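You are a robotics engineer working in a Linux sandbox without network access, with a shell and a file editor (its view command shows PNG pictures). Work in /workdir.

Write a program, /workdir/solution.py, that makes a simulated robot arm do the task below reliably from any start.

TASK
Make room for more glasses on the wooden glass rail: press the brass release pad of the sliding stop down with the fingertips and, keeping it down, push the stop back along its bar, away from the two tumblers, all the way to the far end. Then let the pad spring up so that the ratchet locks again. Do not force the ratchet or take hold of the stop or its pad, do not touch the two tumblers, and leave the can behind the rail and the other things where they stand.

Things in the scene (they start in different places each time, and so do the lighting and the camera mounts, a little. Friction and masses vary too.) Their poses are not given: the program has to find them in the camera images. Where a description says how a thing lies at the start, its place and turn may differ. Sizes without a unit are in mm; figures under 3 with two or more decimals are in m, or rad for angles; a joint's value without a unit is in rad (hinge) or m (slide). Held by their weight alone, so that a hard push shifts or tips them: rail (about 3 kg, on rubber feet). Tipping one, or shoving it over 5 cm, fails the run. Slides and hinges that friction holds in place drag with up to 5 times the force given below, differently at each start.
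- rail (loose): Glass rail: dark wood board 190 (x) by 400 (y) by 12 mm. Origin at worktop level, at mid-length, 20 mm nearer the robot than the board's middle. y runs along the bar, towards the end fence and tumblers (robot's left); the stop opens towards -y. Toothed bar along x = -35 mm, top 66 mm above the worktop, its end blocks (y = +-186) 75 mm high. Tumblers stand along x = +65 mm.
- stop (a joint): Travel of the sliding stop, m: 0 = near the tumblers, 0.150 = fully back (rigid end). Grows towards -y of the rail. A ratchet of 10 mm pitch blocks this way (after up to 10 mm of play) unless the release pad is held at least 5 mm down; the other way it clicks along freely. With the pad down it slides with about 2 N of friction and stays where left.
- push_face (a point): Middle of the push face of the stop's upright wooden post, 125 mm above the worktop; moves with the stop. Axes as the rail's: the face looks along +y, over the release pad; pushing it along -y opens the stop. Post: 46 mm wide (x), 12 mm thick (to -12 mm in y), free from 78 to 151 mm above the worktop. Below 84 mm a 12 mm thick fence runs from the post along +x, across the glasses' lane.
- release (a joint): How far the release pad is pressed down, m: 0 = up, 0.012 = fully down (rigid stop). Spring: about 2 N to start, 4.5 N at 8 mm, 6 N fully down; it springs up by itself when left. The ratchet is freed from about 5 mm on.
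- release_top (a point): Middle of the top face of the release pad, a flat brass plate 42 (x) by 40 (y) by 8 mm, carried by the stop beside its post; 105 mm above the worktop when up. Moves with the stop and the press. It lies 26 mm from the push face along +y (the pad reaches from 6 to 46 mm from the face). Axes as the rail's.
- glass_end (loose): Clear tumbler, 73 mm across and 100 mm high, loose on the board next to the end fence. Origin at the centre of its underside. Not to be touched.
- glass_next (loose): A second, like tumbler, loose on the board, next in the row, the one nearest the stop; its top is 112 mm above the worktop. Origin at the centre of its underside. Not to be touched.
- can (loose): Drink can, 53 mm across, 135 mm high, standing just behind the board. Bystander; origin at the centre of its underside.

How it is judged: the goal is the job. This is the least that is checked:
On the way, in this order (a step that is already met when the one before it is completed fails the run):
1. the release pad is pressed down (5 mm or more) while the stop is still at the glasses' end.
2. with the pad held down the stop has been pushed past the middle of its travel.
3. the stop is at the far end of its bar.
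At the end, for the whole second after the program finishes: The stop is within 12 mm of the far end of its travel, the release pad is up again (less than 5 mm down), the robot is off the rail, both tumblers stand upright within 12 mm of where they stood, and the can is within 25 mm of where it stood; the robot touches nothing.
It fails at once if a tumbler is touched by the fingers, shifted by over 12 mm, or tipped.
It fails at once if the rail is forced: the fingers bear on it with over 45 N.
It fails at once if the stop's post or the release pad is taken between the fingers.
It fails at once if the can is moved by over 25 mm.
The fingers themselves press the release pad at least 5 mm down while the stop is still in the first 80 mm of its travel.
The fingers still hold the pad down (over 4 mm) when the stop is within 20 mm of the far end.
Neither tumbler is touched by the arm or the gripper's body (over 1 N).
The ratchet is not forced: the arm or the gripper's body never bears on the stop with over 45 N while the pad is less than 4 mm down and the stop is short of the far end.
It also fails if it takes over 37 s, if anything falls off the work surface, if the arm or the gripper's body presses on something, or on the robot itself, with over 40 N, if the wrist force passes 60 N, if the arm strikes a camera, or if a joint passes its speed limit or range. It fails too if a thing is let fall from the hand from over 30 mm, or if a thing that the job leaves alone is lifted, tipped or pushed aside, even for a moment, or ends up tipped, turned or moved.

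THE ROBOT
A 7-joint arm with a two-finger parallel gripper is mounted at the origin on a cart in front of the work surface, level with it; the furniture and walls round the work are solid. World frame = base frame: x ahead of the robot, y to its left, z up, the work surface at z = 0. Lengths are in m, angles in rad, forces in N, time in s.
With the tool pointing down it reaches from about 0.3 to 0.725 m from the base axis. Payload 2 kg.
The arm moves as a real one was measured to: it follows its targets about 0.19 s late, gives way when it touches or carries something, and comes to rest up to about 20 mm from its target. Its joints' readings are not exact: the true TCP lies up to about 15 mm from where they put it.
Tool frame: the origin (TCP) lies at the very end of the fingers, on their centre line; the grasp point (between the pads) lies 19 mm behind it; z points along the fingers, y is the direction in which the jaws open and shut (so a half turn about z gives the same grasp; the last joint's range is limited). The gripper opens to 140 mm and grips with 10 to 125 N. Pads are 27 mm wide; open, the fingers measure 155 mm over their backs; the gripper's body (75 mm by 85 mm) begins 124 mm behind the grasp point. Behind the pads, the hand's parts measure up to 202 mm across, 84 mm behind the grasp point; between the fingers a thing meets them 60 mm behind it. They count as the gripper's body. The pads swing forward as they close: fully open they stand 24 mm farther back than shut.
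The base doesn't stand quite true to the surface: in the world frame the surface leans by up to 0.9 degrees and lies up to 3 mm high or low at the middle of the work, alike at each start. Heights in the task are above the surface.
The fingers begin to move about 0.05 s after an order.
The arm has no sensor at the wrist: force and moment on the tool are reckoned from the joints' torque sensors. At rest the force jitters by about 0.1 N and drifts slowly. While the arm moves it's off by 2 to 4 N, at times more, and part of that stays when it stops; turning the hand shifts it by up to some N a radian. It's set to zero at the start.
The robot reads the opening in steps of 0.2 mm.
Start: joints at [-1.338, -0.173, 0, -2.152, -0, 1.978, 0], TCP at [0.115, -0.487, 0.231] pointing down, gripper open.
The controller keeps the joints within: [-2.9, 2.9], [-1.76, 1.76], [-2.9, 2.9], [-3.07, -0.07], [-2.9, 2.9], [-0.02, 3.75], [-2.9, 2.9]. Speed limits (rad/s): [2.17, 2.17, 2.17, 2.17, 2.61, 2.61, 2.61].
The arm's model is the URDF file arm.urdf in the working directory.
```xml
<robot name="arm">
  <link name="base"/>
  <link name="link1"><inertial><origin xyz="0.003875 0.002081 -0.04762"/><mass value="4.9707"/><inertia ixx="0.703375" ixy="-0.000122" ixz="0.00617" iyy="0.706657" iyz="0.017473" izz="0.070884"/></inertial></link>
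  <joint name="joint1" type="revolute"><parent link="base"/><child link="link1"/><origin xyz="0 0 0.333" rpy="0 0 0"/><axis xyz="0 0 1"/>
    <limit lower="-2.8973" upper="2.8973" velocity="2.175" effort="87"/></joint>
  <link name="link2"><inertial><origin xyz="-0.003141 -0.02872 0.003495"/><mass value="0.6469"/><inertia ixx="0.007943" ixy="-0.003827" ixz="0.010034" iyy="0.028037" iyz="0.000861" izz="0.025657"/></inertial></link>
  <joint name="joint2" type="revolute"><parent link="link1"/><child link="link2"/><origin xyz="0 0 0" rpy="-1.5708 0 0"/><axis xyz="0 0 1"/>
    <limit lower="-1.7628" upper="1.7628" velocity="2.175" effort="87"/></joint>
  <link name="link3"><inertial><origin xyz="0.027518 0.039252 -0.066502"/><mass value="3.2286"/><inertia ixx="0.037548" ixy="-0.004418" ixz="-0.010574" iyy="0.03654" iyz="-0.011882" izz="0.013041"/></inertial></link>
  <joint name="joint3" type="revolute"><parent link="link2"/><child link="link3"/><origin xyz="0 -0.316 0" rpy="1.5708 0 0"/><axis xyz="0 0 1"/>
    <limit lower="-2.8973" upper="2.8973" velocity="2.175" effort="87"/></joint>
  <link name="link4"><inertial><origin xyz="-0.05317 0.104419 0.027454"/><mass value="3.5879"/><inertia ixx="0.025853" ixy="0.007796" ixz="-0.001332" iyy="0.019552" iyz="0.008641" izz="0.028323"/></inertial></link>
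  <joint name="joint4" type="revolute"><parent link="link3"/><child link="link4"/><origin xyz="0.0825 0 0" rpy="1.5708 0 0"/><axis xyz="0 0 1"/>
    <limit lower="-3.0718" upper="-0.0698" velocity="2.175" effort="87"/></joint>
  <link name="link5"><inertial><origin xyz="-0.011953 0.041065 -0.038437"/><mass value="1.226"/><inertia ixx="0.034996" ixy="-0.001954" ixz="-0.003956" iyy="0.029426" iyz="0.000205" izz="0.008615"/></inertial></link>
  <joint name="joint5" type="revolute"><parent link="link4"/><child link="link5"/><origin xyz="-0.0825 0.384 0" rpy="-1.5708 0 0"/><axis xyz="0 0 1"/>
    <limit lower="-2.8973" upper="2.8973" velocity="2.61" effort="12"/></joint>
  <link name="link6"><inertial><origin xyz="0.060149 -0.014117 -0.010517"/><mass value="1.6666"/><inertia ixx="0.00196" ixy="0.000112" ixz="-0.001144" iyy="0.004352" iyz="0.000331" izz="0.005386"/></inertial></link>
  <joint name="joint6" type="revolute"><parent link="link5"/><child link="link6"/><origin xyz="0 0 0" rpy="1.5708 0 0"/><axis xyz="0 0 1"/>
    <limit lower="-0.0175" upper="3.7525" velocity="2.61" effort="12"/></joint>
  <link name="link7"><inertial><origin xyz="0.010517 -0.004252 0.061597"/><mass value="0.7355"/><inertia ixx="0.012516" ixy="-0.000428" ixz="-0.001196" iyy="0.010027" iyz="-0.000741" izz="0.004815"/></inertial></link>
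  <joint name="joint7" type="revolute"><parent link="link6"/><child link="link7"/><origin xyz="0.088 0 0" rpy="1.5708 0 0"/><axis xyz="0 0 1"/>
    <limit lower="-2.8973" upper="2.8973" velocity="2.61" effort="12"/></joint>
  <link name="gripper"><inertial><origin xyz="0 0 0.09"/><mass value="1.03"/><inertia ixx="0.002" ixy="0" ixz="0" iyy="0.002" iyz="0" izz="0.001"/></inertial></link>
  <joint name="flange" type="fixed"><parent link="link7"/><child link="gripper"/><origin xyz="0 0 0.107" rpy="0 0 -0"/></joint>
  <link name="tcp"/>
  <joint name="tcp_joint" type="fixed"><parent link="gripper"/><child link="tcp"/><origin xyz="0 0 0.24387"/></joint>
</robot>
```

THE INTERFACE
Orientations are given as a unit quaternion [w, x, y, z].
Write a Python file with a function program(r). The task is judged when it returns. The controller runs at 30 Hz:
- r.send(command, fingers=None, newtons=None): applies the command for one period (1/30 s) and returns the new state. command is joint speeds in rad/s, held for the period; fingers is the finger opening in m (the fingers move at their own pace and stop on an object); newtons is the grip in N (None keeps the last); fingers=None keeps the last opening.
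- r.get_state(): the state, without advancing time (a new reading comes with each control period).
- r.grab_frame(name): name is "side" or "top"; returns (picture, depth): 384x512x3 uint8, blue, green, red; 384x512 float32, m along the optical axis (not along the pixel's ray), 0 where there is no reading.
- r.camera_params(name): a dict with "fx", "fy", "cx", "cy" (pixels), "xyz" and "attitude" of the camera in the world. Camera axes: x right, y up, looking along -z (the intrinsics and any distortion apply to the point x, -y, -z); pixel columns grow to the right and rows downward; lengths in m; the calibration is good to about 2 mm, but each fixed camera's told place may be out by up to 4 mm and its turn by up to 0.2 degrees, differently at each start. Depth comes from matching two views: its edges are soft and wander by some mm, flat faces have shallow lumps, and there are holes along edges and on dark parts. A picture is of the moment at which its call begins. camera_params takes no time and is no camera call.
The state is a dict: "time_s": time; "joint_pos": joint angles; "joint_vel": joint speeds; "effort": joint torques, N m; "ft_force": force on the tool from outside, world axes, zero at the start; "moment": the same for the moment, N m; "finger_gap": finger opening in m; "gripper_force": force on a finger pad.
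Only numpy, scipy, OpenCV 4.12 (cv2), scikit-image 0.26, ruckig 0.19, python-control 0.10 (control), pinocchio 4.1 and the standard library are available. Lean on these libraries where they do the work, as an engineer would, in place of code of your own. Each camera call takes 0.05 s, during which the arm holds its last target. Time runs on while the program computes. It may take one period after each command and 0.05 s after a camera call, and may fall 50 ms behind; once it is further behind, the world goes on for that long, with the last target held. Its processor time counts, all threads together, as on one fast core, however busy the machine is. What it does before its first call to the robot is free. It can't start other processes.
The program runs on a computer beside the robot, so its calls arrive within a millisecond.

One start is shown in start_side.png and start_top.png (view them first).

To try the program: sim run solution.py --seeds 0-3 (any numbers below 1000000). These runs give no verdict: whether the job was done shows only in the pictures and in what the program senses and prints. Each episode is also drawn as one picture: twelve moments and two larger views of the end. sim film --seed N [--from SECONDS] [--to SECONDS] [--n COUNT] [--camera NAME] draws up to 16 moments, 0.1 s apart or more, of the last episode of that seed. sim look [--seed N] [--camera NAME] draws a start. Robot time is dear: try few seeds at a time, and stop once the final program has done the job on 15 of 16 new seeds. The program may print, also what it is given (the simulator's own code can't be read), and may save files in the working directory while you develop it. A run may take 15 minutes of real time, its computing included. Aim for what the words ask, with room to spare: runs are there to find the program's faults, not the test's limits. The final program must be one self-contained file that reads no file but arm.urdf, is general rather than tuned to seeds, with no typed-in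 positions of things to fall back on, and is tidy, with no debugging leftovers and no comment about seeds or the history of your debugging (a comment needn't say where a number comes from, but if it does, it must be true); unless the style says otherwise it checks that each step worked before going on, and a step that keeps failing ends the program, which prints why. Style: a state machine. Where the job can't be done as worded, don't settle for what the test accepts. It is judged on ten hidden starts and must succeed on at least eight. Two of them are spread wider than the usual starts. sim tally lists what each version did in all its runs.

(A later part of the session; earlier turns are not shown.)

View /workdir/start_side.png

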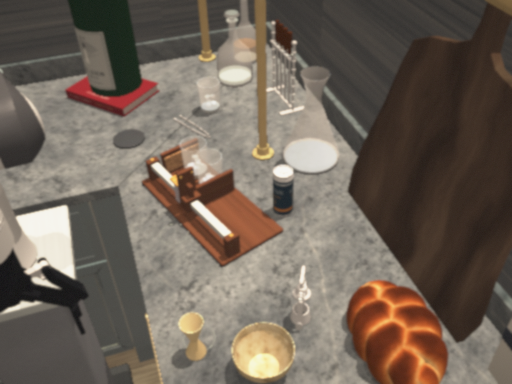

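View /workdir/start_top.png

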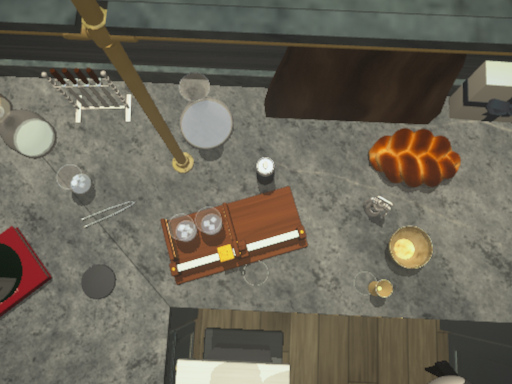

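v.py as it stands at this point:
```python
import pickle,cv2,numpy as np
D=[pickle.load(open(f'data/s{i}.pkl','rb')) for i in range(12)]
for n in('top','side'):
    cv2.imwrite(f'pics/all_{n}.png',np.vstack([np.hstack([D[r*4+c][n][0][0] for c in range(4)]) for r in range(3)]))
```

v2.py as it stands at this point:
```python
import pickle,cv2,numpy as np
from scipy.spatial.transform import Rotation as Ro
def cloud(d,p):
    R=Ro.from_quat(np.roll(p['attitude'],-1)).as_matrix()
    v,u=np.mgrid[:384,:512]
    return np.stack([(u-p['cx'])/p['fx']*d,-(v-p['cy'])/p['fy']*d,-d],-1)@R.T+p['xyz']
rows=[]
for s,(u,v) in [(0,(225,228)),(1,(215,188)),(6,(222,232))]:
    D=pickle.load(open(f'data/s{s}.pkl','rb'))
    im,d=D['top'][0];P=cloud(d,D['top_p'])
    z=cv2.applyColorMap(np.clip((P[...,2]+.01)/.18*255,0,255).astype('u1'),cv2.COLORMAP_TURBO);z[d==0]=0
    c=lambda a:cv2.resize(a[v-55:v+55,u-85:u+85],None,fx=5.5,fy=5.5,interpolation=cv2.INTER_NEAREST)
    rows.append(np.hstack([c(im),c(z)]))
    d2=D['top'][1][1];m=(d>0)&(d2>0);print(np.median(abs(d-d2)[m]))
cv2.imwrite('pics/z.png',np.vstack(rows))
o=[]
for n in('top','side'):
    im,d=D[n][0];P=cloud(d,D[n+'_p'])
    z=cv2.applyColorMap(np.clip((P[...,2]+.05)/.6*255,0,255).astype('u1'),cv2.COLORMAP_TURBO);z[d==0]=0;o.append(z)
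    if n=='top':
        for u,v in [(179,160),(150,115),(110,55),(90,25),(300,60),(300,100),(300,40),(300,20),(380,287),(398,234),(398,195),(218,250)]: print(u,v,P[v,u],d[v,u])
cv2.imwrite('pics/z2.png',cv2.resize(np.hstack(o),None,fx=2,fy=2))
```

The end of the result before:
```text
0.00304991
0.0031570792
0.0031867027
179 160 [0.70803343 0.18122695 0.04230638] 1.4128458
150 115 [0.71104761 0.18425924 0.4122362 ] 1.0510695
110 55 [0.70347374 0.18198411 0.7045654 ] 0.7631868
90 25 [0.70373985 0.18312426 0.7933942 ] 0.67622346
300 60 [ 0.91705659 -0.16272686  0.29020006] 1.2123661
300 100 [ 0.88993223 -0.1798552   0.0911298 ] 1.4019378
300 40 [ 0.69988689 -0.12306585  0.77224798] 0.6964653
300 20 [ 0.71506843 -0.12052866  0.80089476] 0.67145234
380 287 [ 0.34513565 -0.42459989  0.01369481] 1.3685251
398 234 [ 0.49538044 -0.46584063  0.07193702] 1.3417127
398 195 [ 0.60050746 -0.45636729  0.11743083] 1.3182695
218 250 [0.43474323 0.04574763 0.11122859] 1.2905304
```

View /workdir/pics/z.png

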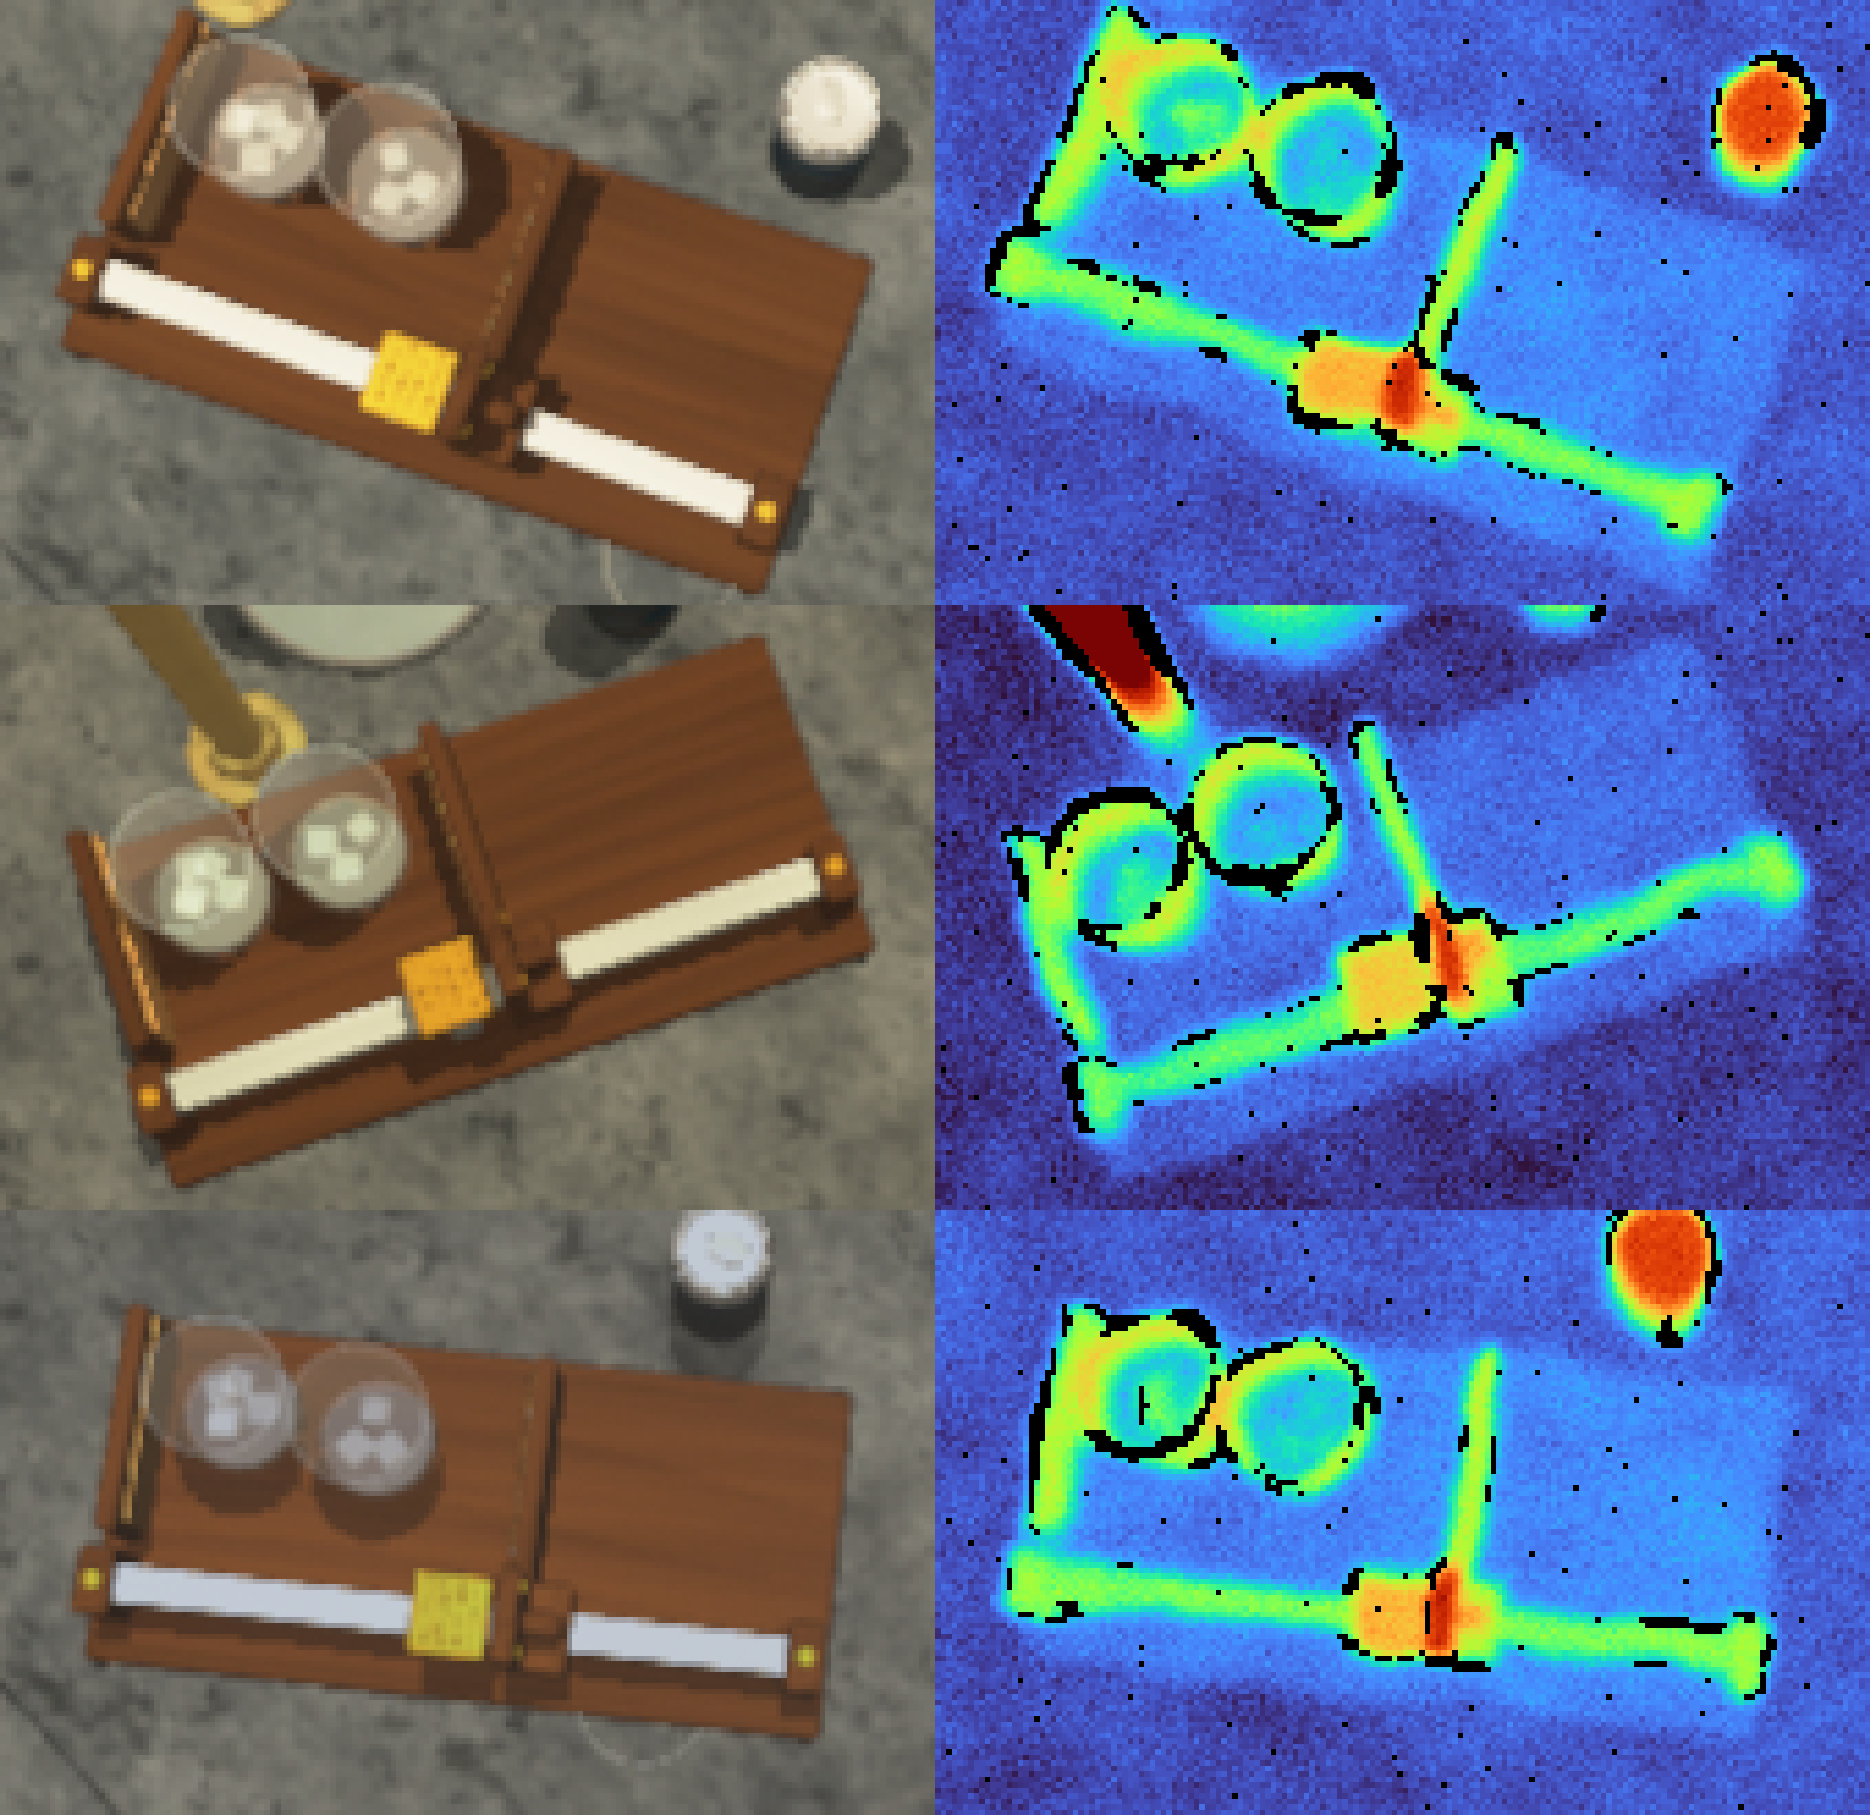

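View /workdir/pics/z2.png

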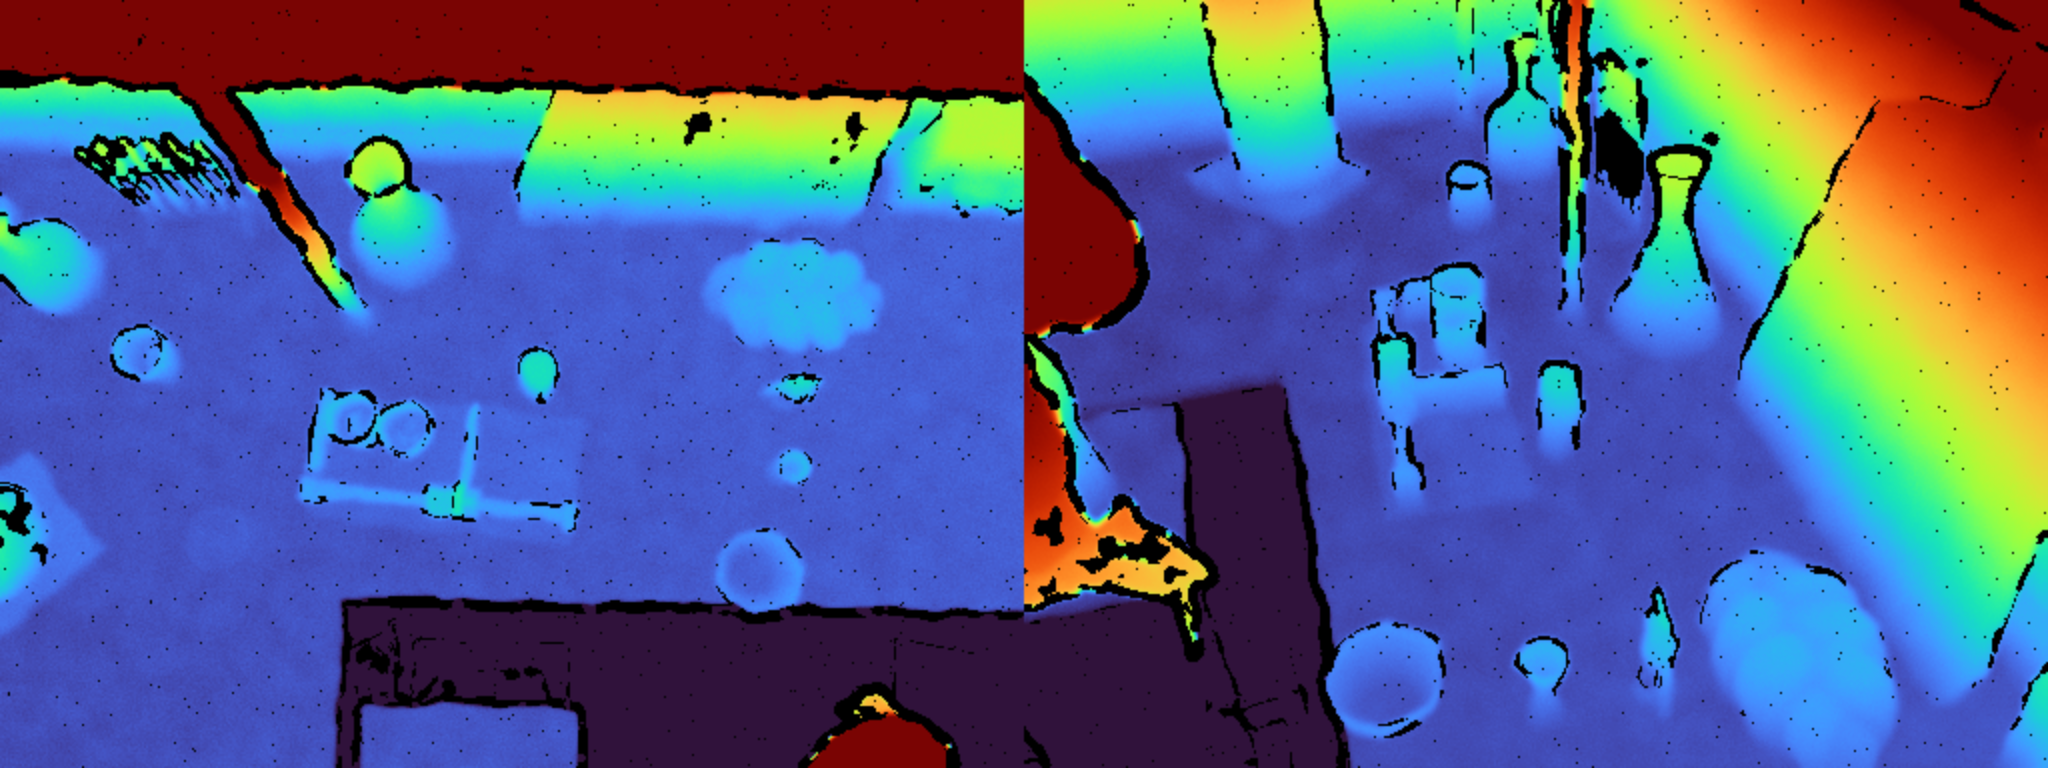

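```bash
cd /workdir; cat > per.py <<'E'
from dataclasses import dataclass

import cv2
import numpy as np
import pinocchio as pin
from scipy.spatial.transform import Rotation

DT = 1 / 30
UP = np.array([0.0, 0.0, 1.0])

# The rail (m; heights above the worktop).
BAR_TOP = 0.066
BLOCK_TOP = 0.075
BLOCK_Y = 0.186
PAD_TOP = 0.105
PAD_AREA = 0.042 * 0.040
PAD_STROKE = 0.012
PAD_TO_FACE = 0.026
POST_TOP = 0.151


class StepFailed(Exception):
    """A step did not have the effect that it should have had."""


class View:
    """A few averaged frames of one fixed camera, with its geometry."""

    def __init__(self, r, name, frames=3):
        shots = [r.grab_frame(name) for _ in range(frames)]
        self.image = np.mean([s[0] for s in shots], axis=0, dtype=np.float32).astype(np.uint8)
        depths = np.array([s[1] for s in shots])
        self.depth = depths.sum(axis=0) / np.maximum((depths > 0).sum(axis=0), 1)
        params = r.camera_params(name)
        self.focal = np.array([params["fx"], params["fy"]])
        self.centre = np.array([params["cx"], params["cy"]])
        self.origin = np.asarray(params["xyz"])
        self.axes = Rotation.from_quat(np.roll(params["attitude"], -1)).as_matrix() * [1, -1, -1]

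    def rays(self, pixels):
        """World directions through pixels (column, row), scaled to unit depth."""
        flat = (pixels - self.centre) / self.focal
        return flat @ self.axes[:, :2].T + self.axes[:, 2]

    def project(self, points):
        local = (points - self.origin) @ self.axes
        return local[..., :2] / local[..., 2:] * self.focal + self.centre

    def at_level(self, pixels, z):
        """Where the pixels' rays meet the horizontal plane at z."""
        rays = self.rays(pixels)
        return self.origin + rays * (z - self.origin[2]) / rays[..., 2:]

    def cloud(self):
        """The world point of every pixel, NaN where there is no depth."""
        pixels = np.dstack(np.indices(self.depth.shape)[::-1])
        depth = np.where(self.depth > 0, self.depth, np.nan)
        return self.origin + self.rays(pixels) * depth[..., None]


@dataclass
class Rail:
    middle: np.ndarray  # middle of the bar's top
    axes: np.ndarray    # columns: the rail's x, y, z in the world
    pad: np.ndarray     # middle of the pad's top
    pad_height: float


def pixels_of(mask):
    return np.argwhere(mask)[:, ::-1]


def blobs(mask, smallest, largest):
    """The pixels (column, row) of each connected patch within the size limits."""
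    count, labels, stats, _ = cv2.connectedComponentsWithStats(mask.astype(np.uint8))
    for label in range(1, count):
        left, top, width, height, area = stats[label]
        if smallest <= area <= largest:
            yield pixels_of(labels[top:top + height, left:left + width] == label) + [left, top]


def heights_above_worktop(cloud):
    points = cloud[::6, ::6].reshape(-1, 3)
    plane = np.zeros(3)
    for band in (0.03, 0.015, 0.008, 0.008):
        flat = points[np.abs(points[:, 2] - points[:, :2] @ plane[:2] - plane[2]) < band]
        plane = np.linalg.lstsq(np.c_[flat[:, :2], np.ones(len(flat))], flat[:, 2], rcond=None)[0]
    return np.nan_to_num(cloud[..., 2] - cloud[..., :2] @ plane[:2] - plane[2], nan=-1.0)


def find_rail(view):
    """Find the brass pad in line with the brass studs of the end blocks, with the pale bar between."""
    height = heights_above_worktop(view.cloud())
    hue, saturation, value = cv2.split(cv2.cvtColor(view.image, cv2.COLOR_BGR2HSV))
    brass = (hue >= 16) & (hue <= 40) & (saturation > 110) & (value > 90)
    bar = (saturation < 90) & (np.abs(height - BAR_TOP) < 0.03)

    pads, studs = [], []
    for pixels in blobs(brass, 3, 500):
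        level = np.median(height[pixels[:, 1], pixels[:, 0]])
        if len(pixels) < 40 and abs(level - BLOCK_TOP) < 0.03:
            studs.append(view.at_level(pixels.mean(axis=0), BLOCK_TOP))
        elif abs(level - PAD_TOP) < 0.025:
            depth = np.median(view.depth[pixels[:, 1], pixels[:, 0]])
            if 0.6 < len(pixels) * depth ** 2 / view.focal.prod() / PAD_AREA < 1.5:
                pads.append((view.at_level(pixels.mean(axis=0), PAD_TOP), level))
    print(len(pads),len(studs),end=' ')
    import itertools
    for (pad,level),(a,b) in itertools.product(pads,itertools.permutations(studs,2)):
        L=np.linalg.norm(a-b)
        if a[1]<b[1] or abs(L-2*BLOCK_Y)>0.02: continue
        y=(a-b)/L; x=np.cross(y,UP); m=(a+b)/2; m[2]=BAR_TOP
        if abs((pad-m)@x)>0.01: continue
        px=np.round(view.project(m+np.linspace(-.17,.17,60)[:,None]*y)).astype(int)
        print('L %.4f padx %.4f pady %.4f lev %.4f bar %.2f yaw %.1f'%(L,(pad-m)@x,(pad-m)@y,level,bar[px[:,1],px[:,0]].mean(),np.degrees(np.arctan2(x[1],x[0]))),pad.round(3))
        return Rail(m,np.c_[x,y,UP],pad,level)
E
cat > t.py <<'E'
import pickle,time
from per import *
class F:
    def __init__(s,D): s.D=D;s.i=0
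    def grab_frame(s,n): s.i+=1; return s.D[n][s.i%3]
    def camera_params(s,n): return s.D[n+'_p']
o=[]
for i in range(12):
    f=F(pickle.load(open(f'data/s{i}.pkl','rb')));t=time.time();R=find_rail(View(f,'top'));t=time.time()-t
    v=View(f,'side');c=v.project(R.middle).astype(int)
    im=cv2.resize(v.image[c[1]-70:c[1]+70,c[0]-60:c[0]+60],None,fx=4,fy=4,interpolation=cv2.INTER_CUBIC)
    for p in [R.middle+R.axes@[0,s*.186,.009] for s in(1,-1)]+[R.pad+R.axes@[s*.023,y,.046] for s in(1,-1) for y in(-.026,-.038)]:
        cv2.circle(im,tuple(((v.project(p)-c+[60.5,70.5])*4).astype(int).tolist()),2,(0,255,0),-1)
    o.append(im)
print(t)
cv2.imwrite('pics/z.png',np.vstack([np.hstack(o[i*4:i*4+4]) for i in range(3)]))
E
python t.py
```

View /workdir/pics/z.png

```text
1 5 L 0.3712 padx -0.0002 pady 0.0028 lev 0.1032 bar 0.75 yaw -19.5 [0.485 0.081 0.105]
1 13 L 0.3782 padx 0.0098 pady 0.3998 lev 0.1025 bar 0.00 yaw 20.9 [0.568 0.073 0.105]
1 3 L 0.3723 padx -0.0004 pady 0.0111 lev 0.0958 bar 0.77 yaw -16.4 [0.444 0.004 0.105]
1 9 L 0.3727 padx -0.0016 pady 0.0325 lev 0.0973 bar 0.77 yaw 3.4 [ 0.549 -0.099  0.105]
1 10 L 0.3703 padx -0.0009 pady 0.0112 lev 0.0948 bar 0.77 yaw -17.1 [ 0.476 -0.006  0.105]
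1 10 L 0.3712 padx -0.0004 pady 0.0340 lev 0.0973 bar 0.77 yaw -8.7 [0.524 0.013 0.105]
1 6 L 0.3721 padx -0.0009 pady -0.0040 lev 0.0994 bar 0.77 yaw -4.8 [0.435 0.045 0.105]
1 8 L 0.3722 padx -0.0003 pady 0.0235 lev 0.1029 bar 0.75 yaw -10.9 [0.477 0.102 0.105]
1 9 L 0.3711 padx -0.0009 pady 0.0007 lev 0.0934 bar 0.78 yaw 11.6 [0.45  0.053 0.105]
1 10 L 0.3714 padx -0.0006 pady 0.0072 lev 0.0982 bar 0.77 yaw 11.1 [ 0.453 -0.     0.105]
1 7 L 0.3720 padx -0.0007 pady 0.0156 lev 0.0985 bar 0.77 yaw -14.1 [ 0.525 -0.024  0.105]
1 3 L 0.3709 padx -0.0005 pady 0.0291 lev 0.0986 bar 0.75 yaw -18.9 [0.46  0.085 0.105]
0.010831117630004883
```

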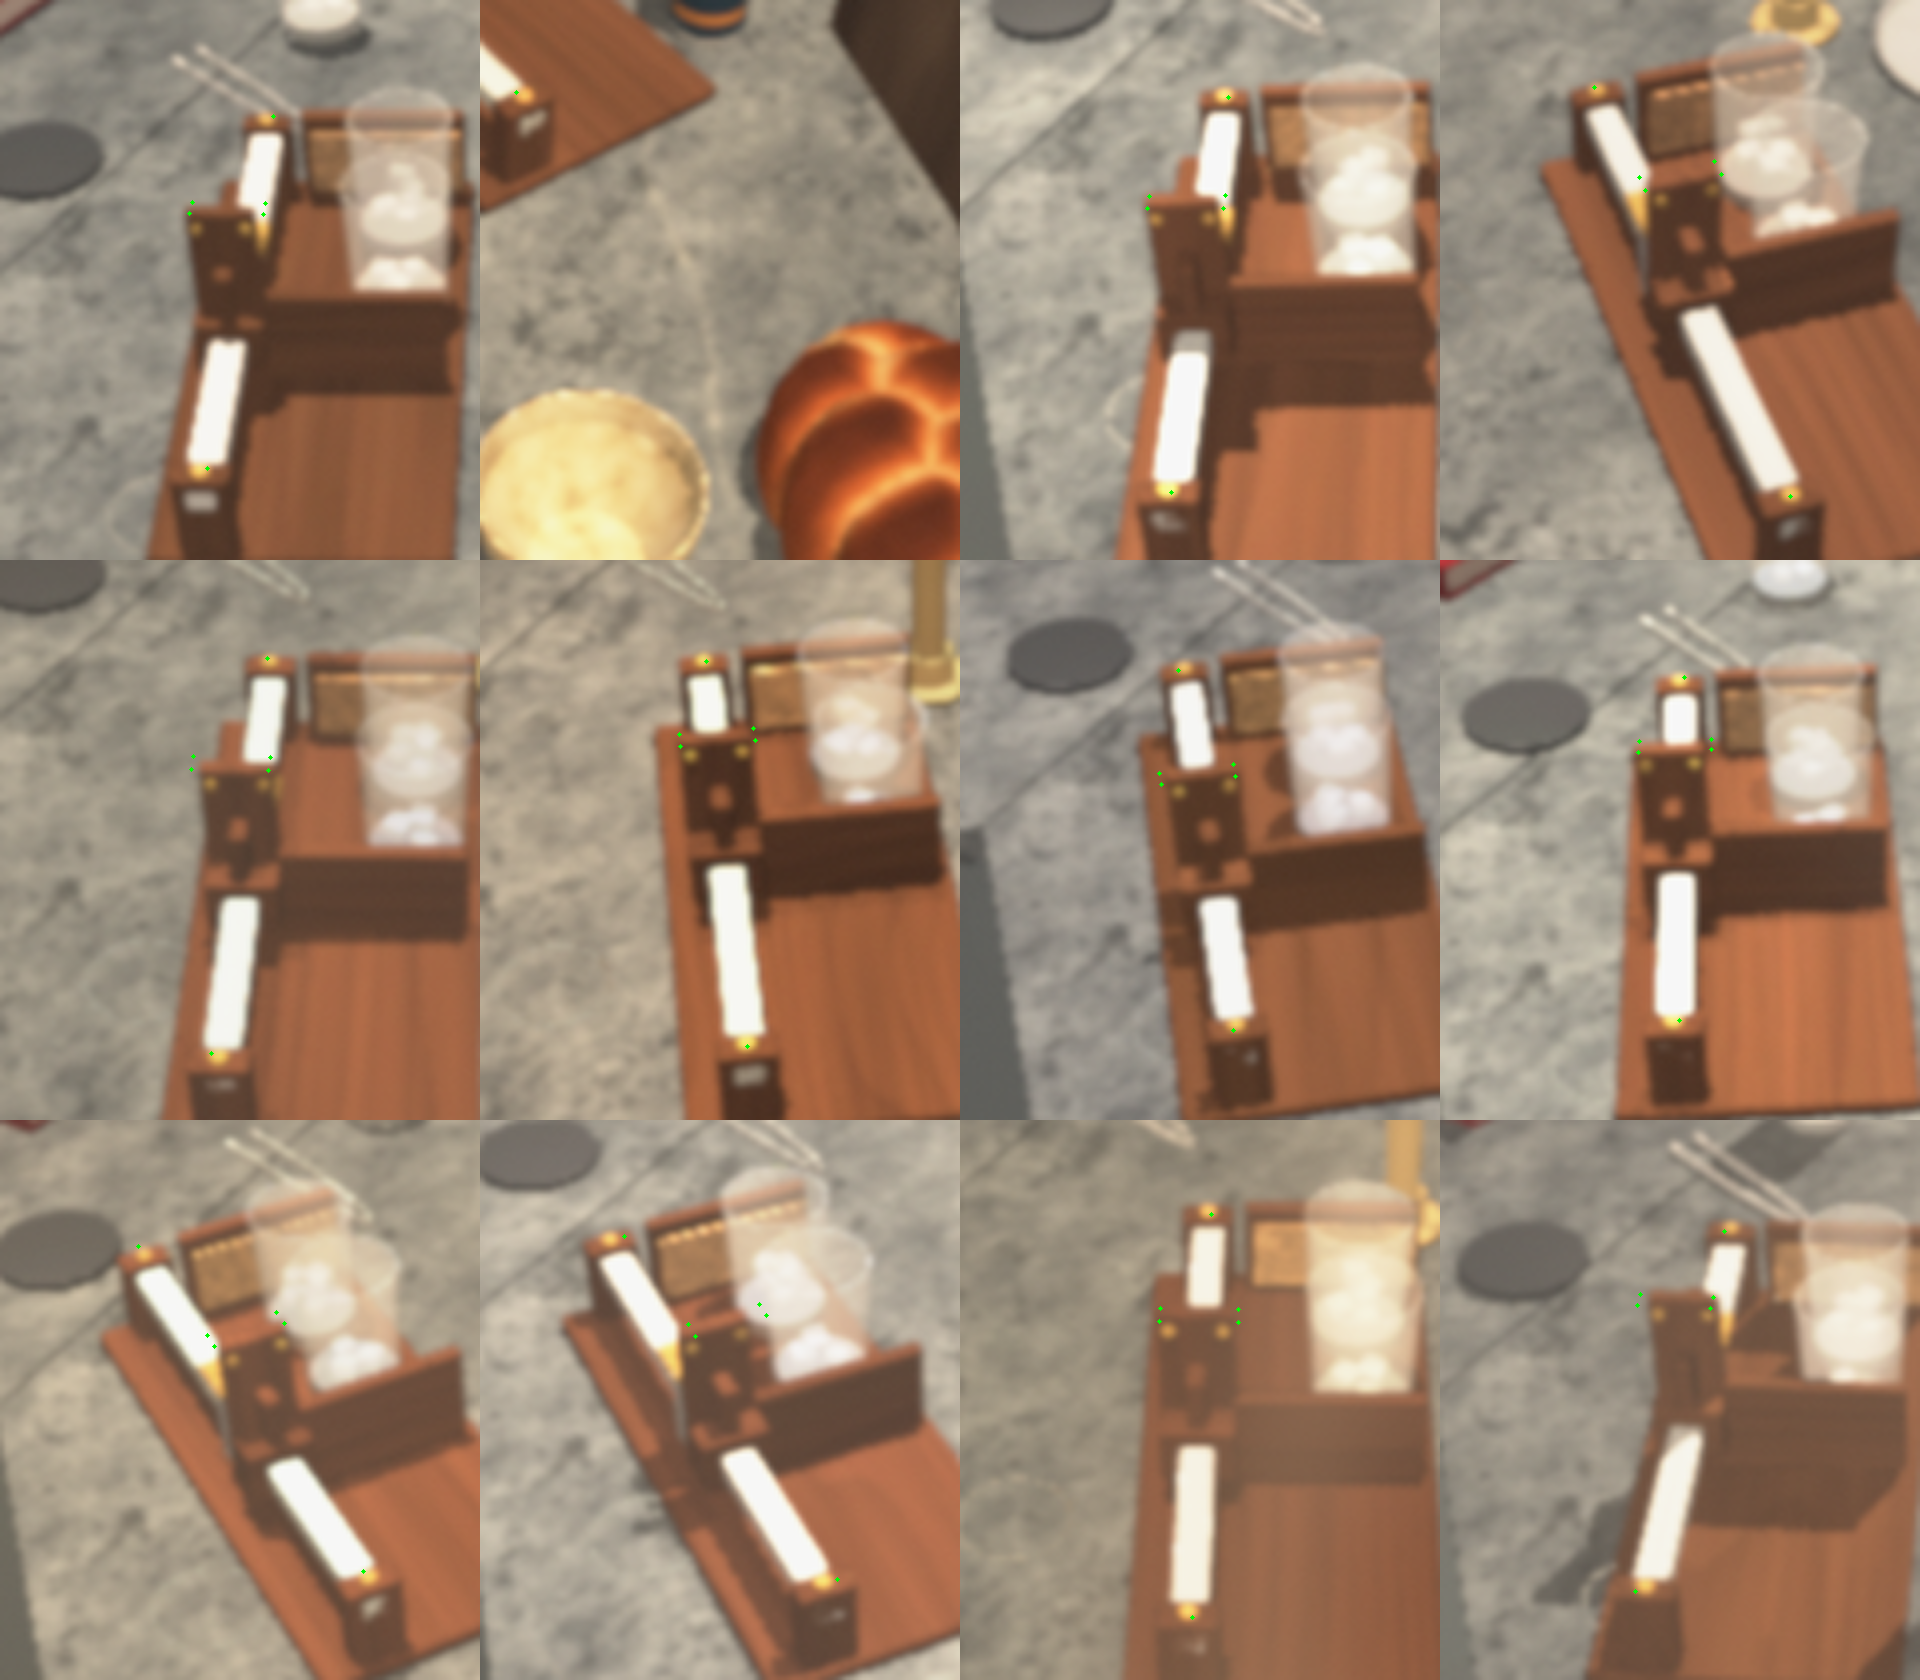

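```bash
cd /workdir; python - <<'E'
s=open('per.py').read()
s=s[:s.index('def find_rail')]
s=s.replace("BLOCK_TOP = 0.075\nBLOCK_Y = 0.186\n","BAR_HALF_LENGTH = 0.174  # the part that shows between the end blocks\n")
s+='''def find_pads(view, hsv, height):
    """Yellow patches of the pad's size and height, as (position, measured height)."""
    hue, saturation, value = cv2.split(hsv)
    brass = (hue >= 16) & (hue <= 42) & (saturation > 100) & (value > 50)
    for pixels in blobs(brass, 60, 600):
        index = pixels[:, 1], pixels[:, 0]
        level = np.median(height[index])
        area = len(pixels) * np.median(view.depth[index]) ** 2 / view.focal.prod()
        if abs(level - PAD_TOP) < 0.03 and 0.5 < area / PAD_AREA < 1.7:
            yield view.at_level(pixels.mean(axis=0), PAD_TOP), level


def fit_bar(points, pad):
    """The points on the best-filled line through the pad, and its direction to the robot's left."""
    near = points[np.linalg.norm(points - pad, axis=1) < 2 * BAR_HALF_LENGTH]
    angles = np.radians(np.arange(-80, 81))
    across = np.abs((near - pad)[:, :2] @ [np.cos(angles), np.sin(angles)])
    score = (across < 0.012).sum(axis=0) - ((across > 0.014) & (across < 0.028)).sum(axis=0)
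    line = near[across[:, score.argmax()] < 0.016]
    if len(line) < 200:
        return line[:0], None
    direction = cv2.fitLine(line[:, :2].astype(np.float32), cv2.DIST_L2, 0, 1e-4, 1e-4)[:2, 0]
    return line, np.append(direction * np.sign(direction[1]), 0.0)


def find_rail(view):
    """Find the brass pad and the pale bar under it in the top view."""
    height = heights_above_worktop(view.cloud())
    hsv = cv2.cvtColor(view.image, cv2.COLOR_BGR2HSV)
    pale = [pixels for pixels in blobs(hsv[..., 1] < 90, 30, 2000)
            if abs(np.median(height[pixels[:, 1], pixels[:, 0]]) - BAR_TOP) < 0.025]
    if not pale:
        raise StepFailed("the toothed bar is not in view")
    points = view.at_level(np.vstack(pale), BAR_TOP)
    for pad, level in find_pads(view, hsv, height):
        line, y = fit_bar(points, pad)
        if y is None or not 0.22 < np.ptp(line @ y) < 0.38:
            continue
        centre = line.mean(axis=0)
        glass_end = np.percentile((line - centre) @ y, 99.7)
        middle = centre + (glass_end - BAR_HALF_LENGTH) * y
        print(len(line),np.ptp(line@y).round(4),((pad-middle)@np.c_[np.cross(y, UP), y, UP]).round(4),np.degrees(np.arctan2(-y[0],y[1])).round(1),hsv[tuple(view.project(pad).astype(int)[::-1])],hsv[tuple(view.project(middle+.12*y).astype(int)[::-1])],hsv[tuple(view.project(middle-.12*y+.06*np.cross(y,UP)).astype(int)[::-1])])#DBG
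        return Rail(middle, np.c_[np.cross(y, UP), y, UP], pad, level)
    raise StepFailed("no brass pad on a toothed bar is in view")
'''
open('per.py','w').write(s)
E
python t.py
cat > arm.py <<'E'


class Arm:
    def __init__(self, r, model):
        self.r = r
        self.model, self.data = model, model.createData()
        self.frame = model.getFrameId("tcp")
        self.state = r.get_state()
        self.target = self.state["joint_pos"].copy()
        self.log=[]

    def pose(self, q):
        pin.framesForwardKinematics(self.model, self.data, q)
        placement = self.data.oMf[self.frame]
        return placement.translation.copy(), placement.rotation.copy()

    def solve(self, position, rotation, q):
        q = q.copy()
        for _ in range(60):
            p, R = self.pose(q)
            error = np.r_[position - p, pin.log3(rotation @ R.T)]
            if np.abs(error).max() < 1e-5:
                return q
            J = pin.computeFrameJacobian(self.model, self.data, q, self.frame, pin.LOCAL_WORLD_ALIGNED)
            J[:,2]=0
            step = J.T @ np.linalg.solve(J @ J.T + 1e-5 * np.eye(6), error)
            q += step / max(1, np.abs(step).max() / 0.3)
        raise StepFailed("ik")

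    def step(self, q, tag=0):
        v = np.clip((q - self.target) / DT, -1.5, 1.5)
        self.target += v * DT
        self.state = s= self.r.send(v, fingers=0.0, newtons=40)
        self.log.append(np.r_[s['time_s'],tag,self.target,s['joint_pos'],s['ft_force'],s['moment'],self.pose(self.target)[0],self.pose(s['joint_pos'])[0],s['effort'],s['finger_gap']])

MODEL=pin.buildModelFromUrdf("arm.urdf")
def program(r):
    import pickle
    a=Arm(r,MODEL)
    top=View(r,'top');rail=find_rail(top);V={'top':top.__dict__,'s0':View(r,'side').__dict__}
    x,y,_=rail.axes.T
    R=np.c_[-y,-x,-UP]
    p=rail.pad+0.008*y+0.095*UP
    q0=a.target.copy();q1=a.solve(p,R,q0)
    lift=a.solve(p+0.1*UP,R,q1)-q1
    for t in np.linspace(0,1,90):
        s=t**3*(10-15*t+6*t*t)
        a.step(q0+s*(q1-q0)+lift*np.sin(np.pi*t)**2)
    for i in range(20): a.step(q1,1)
    off=np.zeros(7)
    for i in range(60):
        off+=2*DT*(q1-a.state['joint_pos']); a.step(q1+off,2)
    V['s1']=View(r,'side').__dict__;V['t1']=View(r,'top').__dict__;V['q']=a.state['joint_pos']
    f0=a.state['ft_force'];q=q1;hist=[q]*6
    for i in range(160):
        p=p-UP*0.025*DT;q=a.solve(p,R,q);a.step(q+off,3)
        if np.linalg.norm(a.state['ft_force']-f0)>14:break
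    for i in range(20): a.step(q+off,4)
    V['s2']=View(r,'side').__dict__
    V['log']=np.array(a.log);V['rail']=rail.__dict__;V['q1']=q1
    pickle.dump(V,open('data/e_%.5f.pkl'%top.origin[0],'wb'))
E
cat per.py arm.py > e1.py; sim run e1.py --seeds 0-1
```

```text
783 0.3545 [-0.0002  0.0005  0.039 ] -19.5 [ 23 196 239] [ 23  21 244] [ 12 163 108]
795 0.3536 [0.0001 0.0221 0.039 ] 18.0 [ 20 210 228] [ 27  50 221] [ 12 171 106]
770 0.3542 [-0.0006  0.009   0.039 ] -16.4 [ 26 198 242] [ 24  21 241] [ 12 175 125]
783 0.3556 [-0.0005  0.0297  0.039 ] 3.4 [ 20 198 215] [ 21  18 239] [ 11 165 131]
797 0.3542 [-0.0007  0.0093  0.039 ] -17.0 [ 28 194 214] [103  17 237] [ 11 175 141]
739 0.3537 [-0.0003  0.032   0.039 ] -8.6 [ 31 193 225] [ 99  14 230] [ 12 182 123]
774 0.3556 [-0.0004 -0.0068  0.039 ] -4.9 [ 27 174 188] [107  23 213] [ 12 159 120]
785 0.3545 [-0.0006  0.0203  0.039 ] -10.9 [ 28 185 200] [ 96  12 219] [ 12 180 126]
788 0.3559 [-0.0005 -0.002   0.039 ] 11.6 [ 27 197 217] [105  19 239] [ 11 183 134]
770 0.3549 [-0.0003  0.0042  0.039 ] 11.1 [ 27 195 228] [ 77   8 233] [ 11 181 134]
760 0.3544 [-0.0006  0.0135  0.039 ] -14.1 [ 24 198 242] [ 21  21 242] [ 11 157 117]
799 0.3538 [-0.0005  0.0278  0.039 ] -18.9 [ 21 205 231] [ 23  28 233] [ 12 171 128]
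0.011934041976928711
seed 0: ran (13.58 s)
  peaks (forces smoothed over 0.04 s; joint_speed as a share of its limit): {'wrist_N': 17.29, 'joint_speed': 0.51}
  printed:
    783 0.3545 [-0.0002  0.0005  0.039 ] -19.5 [ 23 196 239] [ 23  21 244] [ 12 163 108]
seed 1: ran (13.72 s)
  peaks (forces smoothed over 0.04 s; joint_speed as a share of its limit): {'wrist_N': 17.78, 'joint_speed': 0.43}
  printed:
    795 0.3536 [0.0001 0.0221 0.039 ] 18.0 [ 20 210 228] [ 27  50 221] [ 12 171 106]
seed 0 drawn, picture: /workdir/pics/film_14_0.png
seed 1 drawn, picture: /workdir/pics/film_14_1.png
2 run
```

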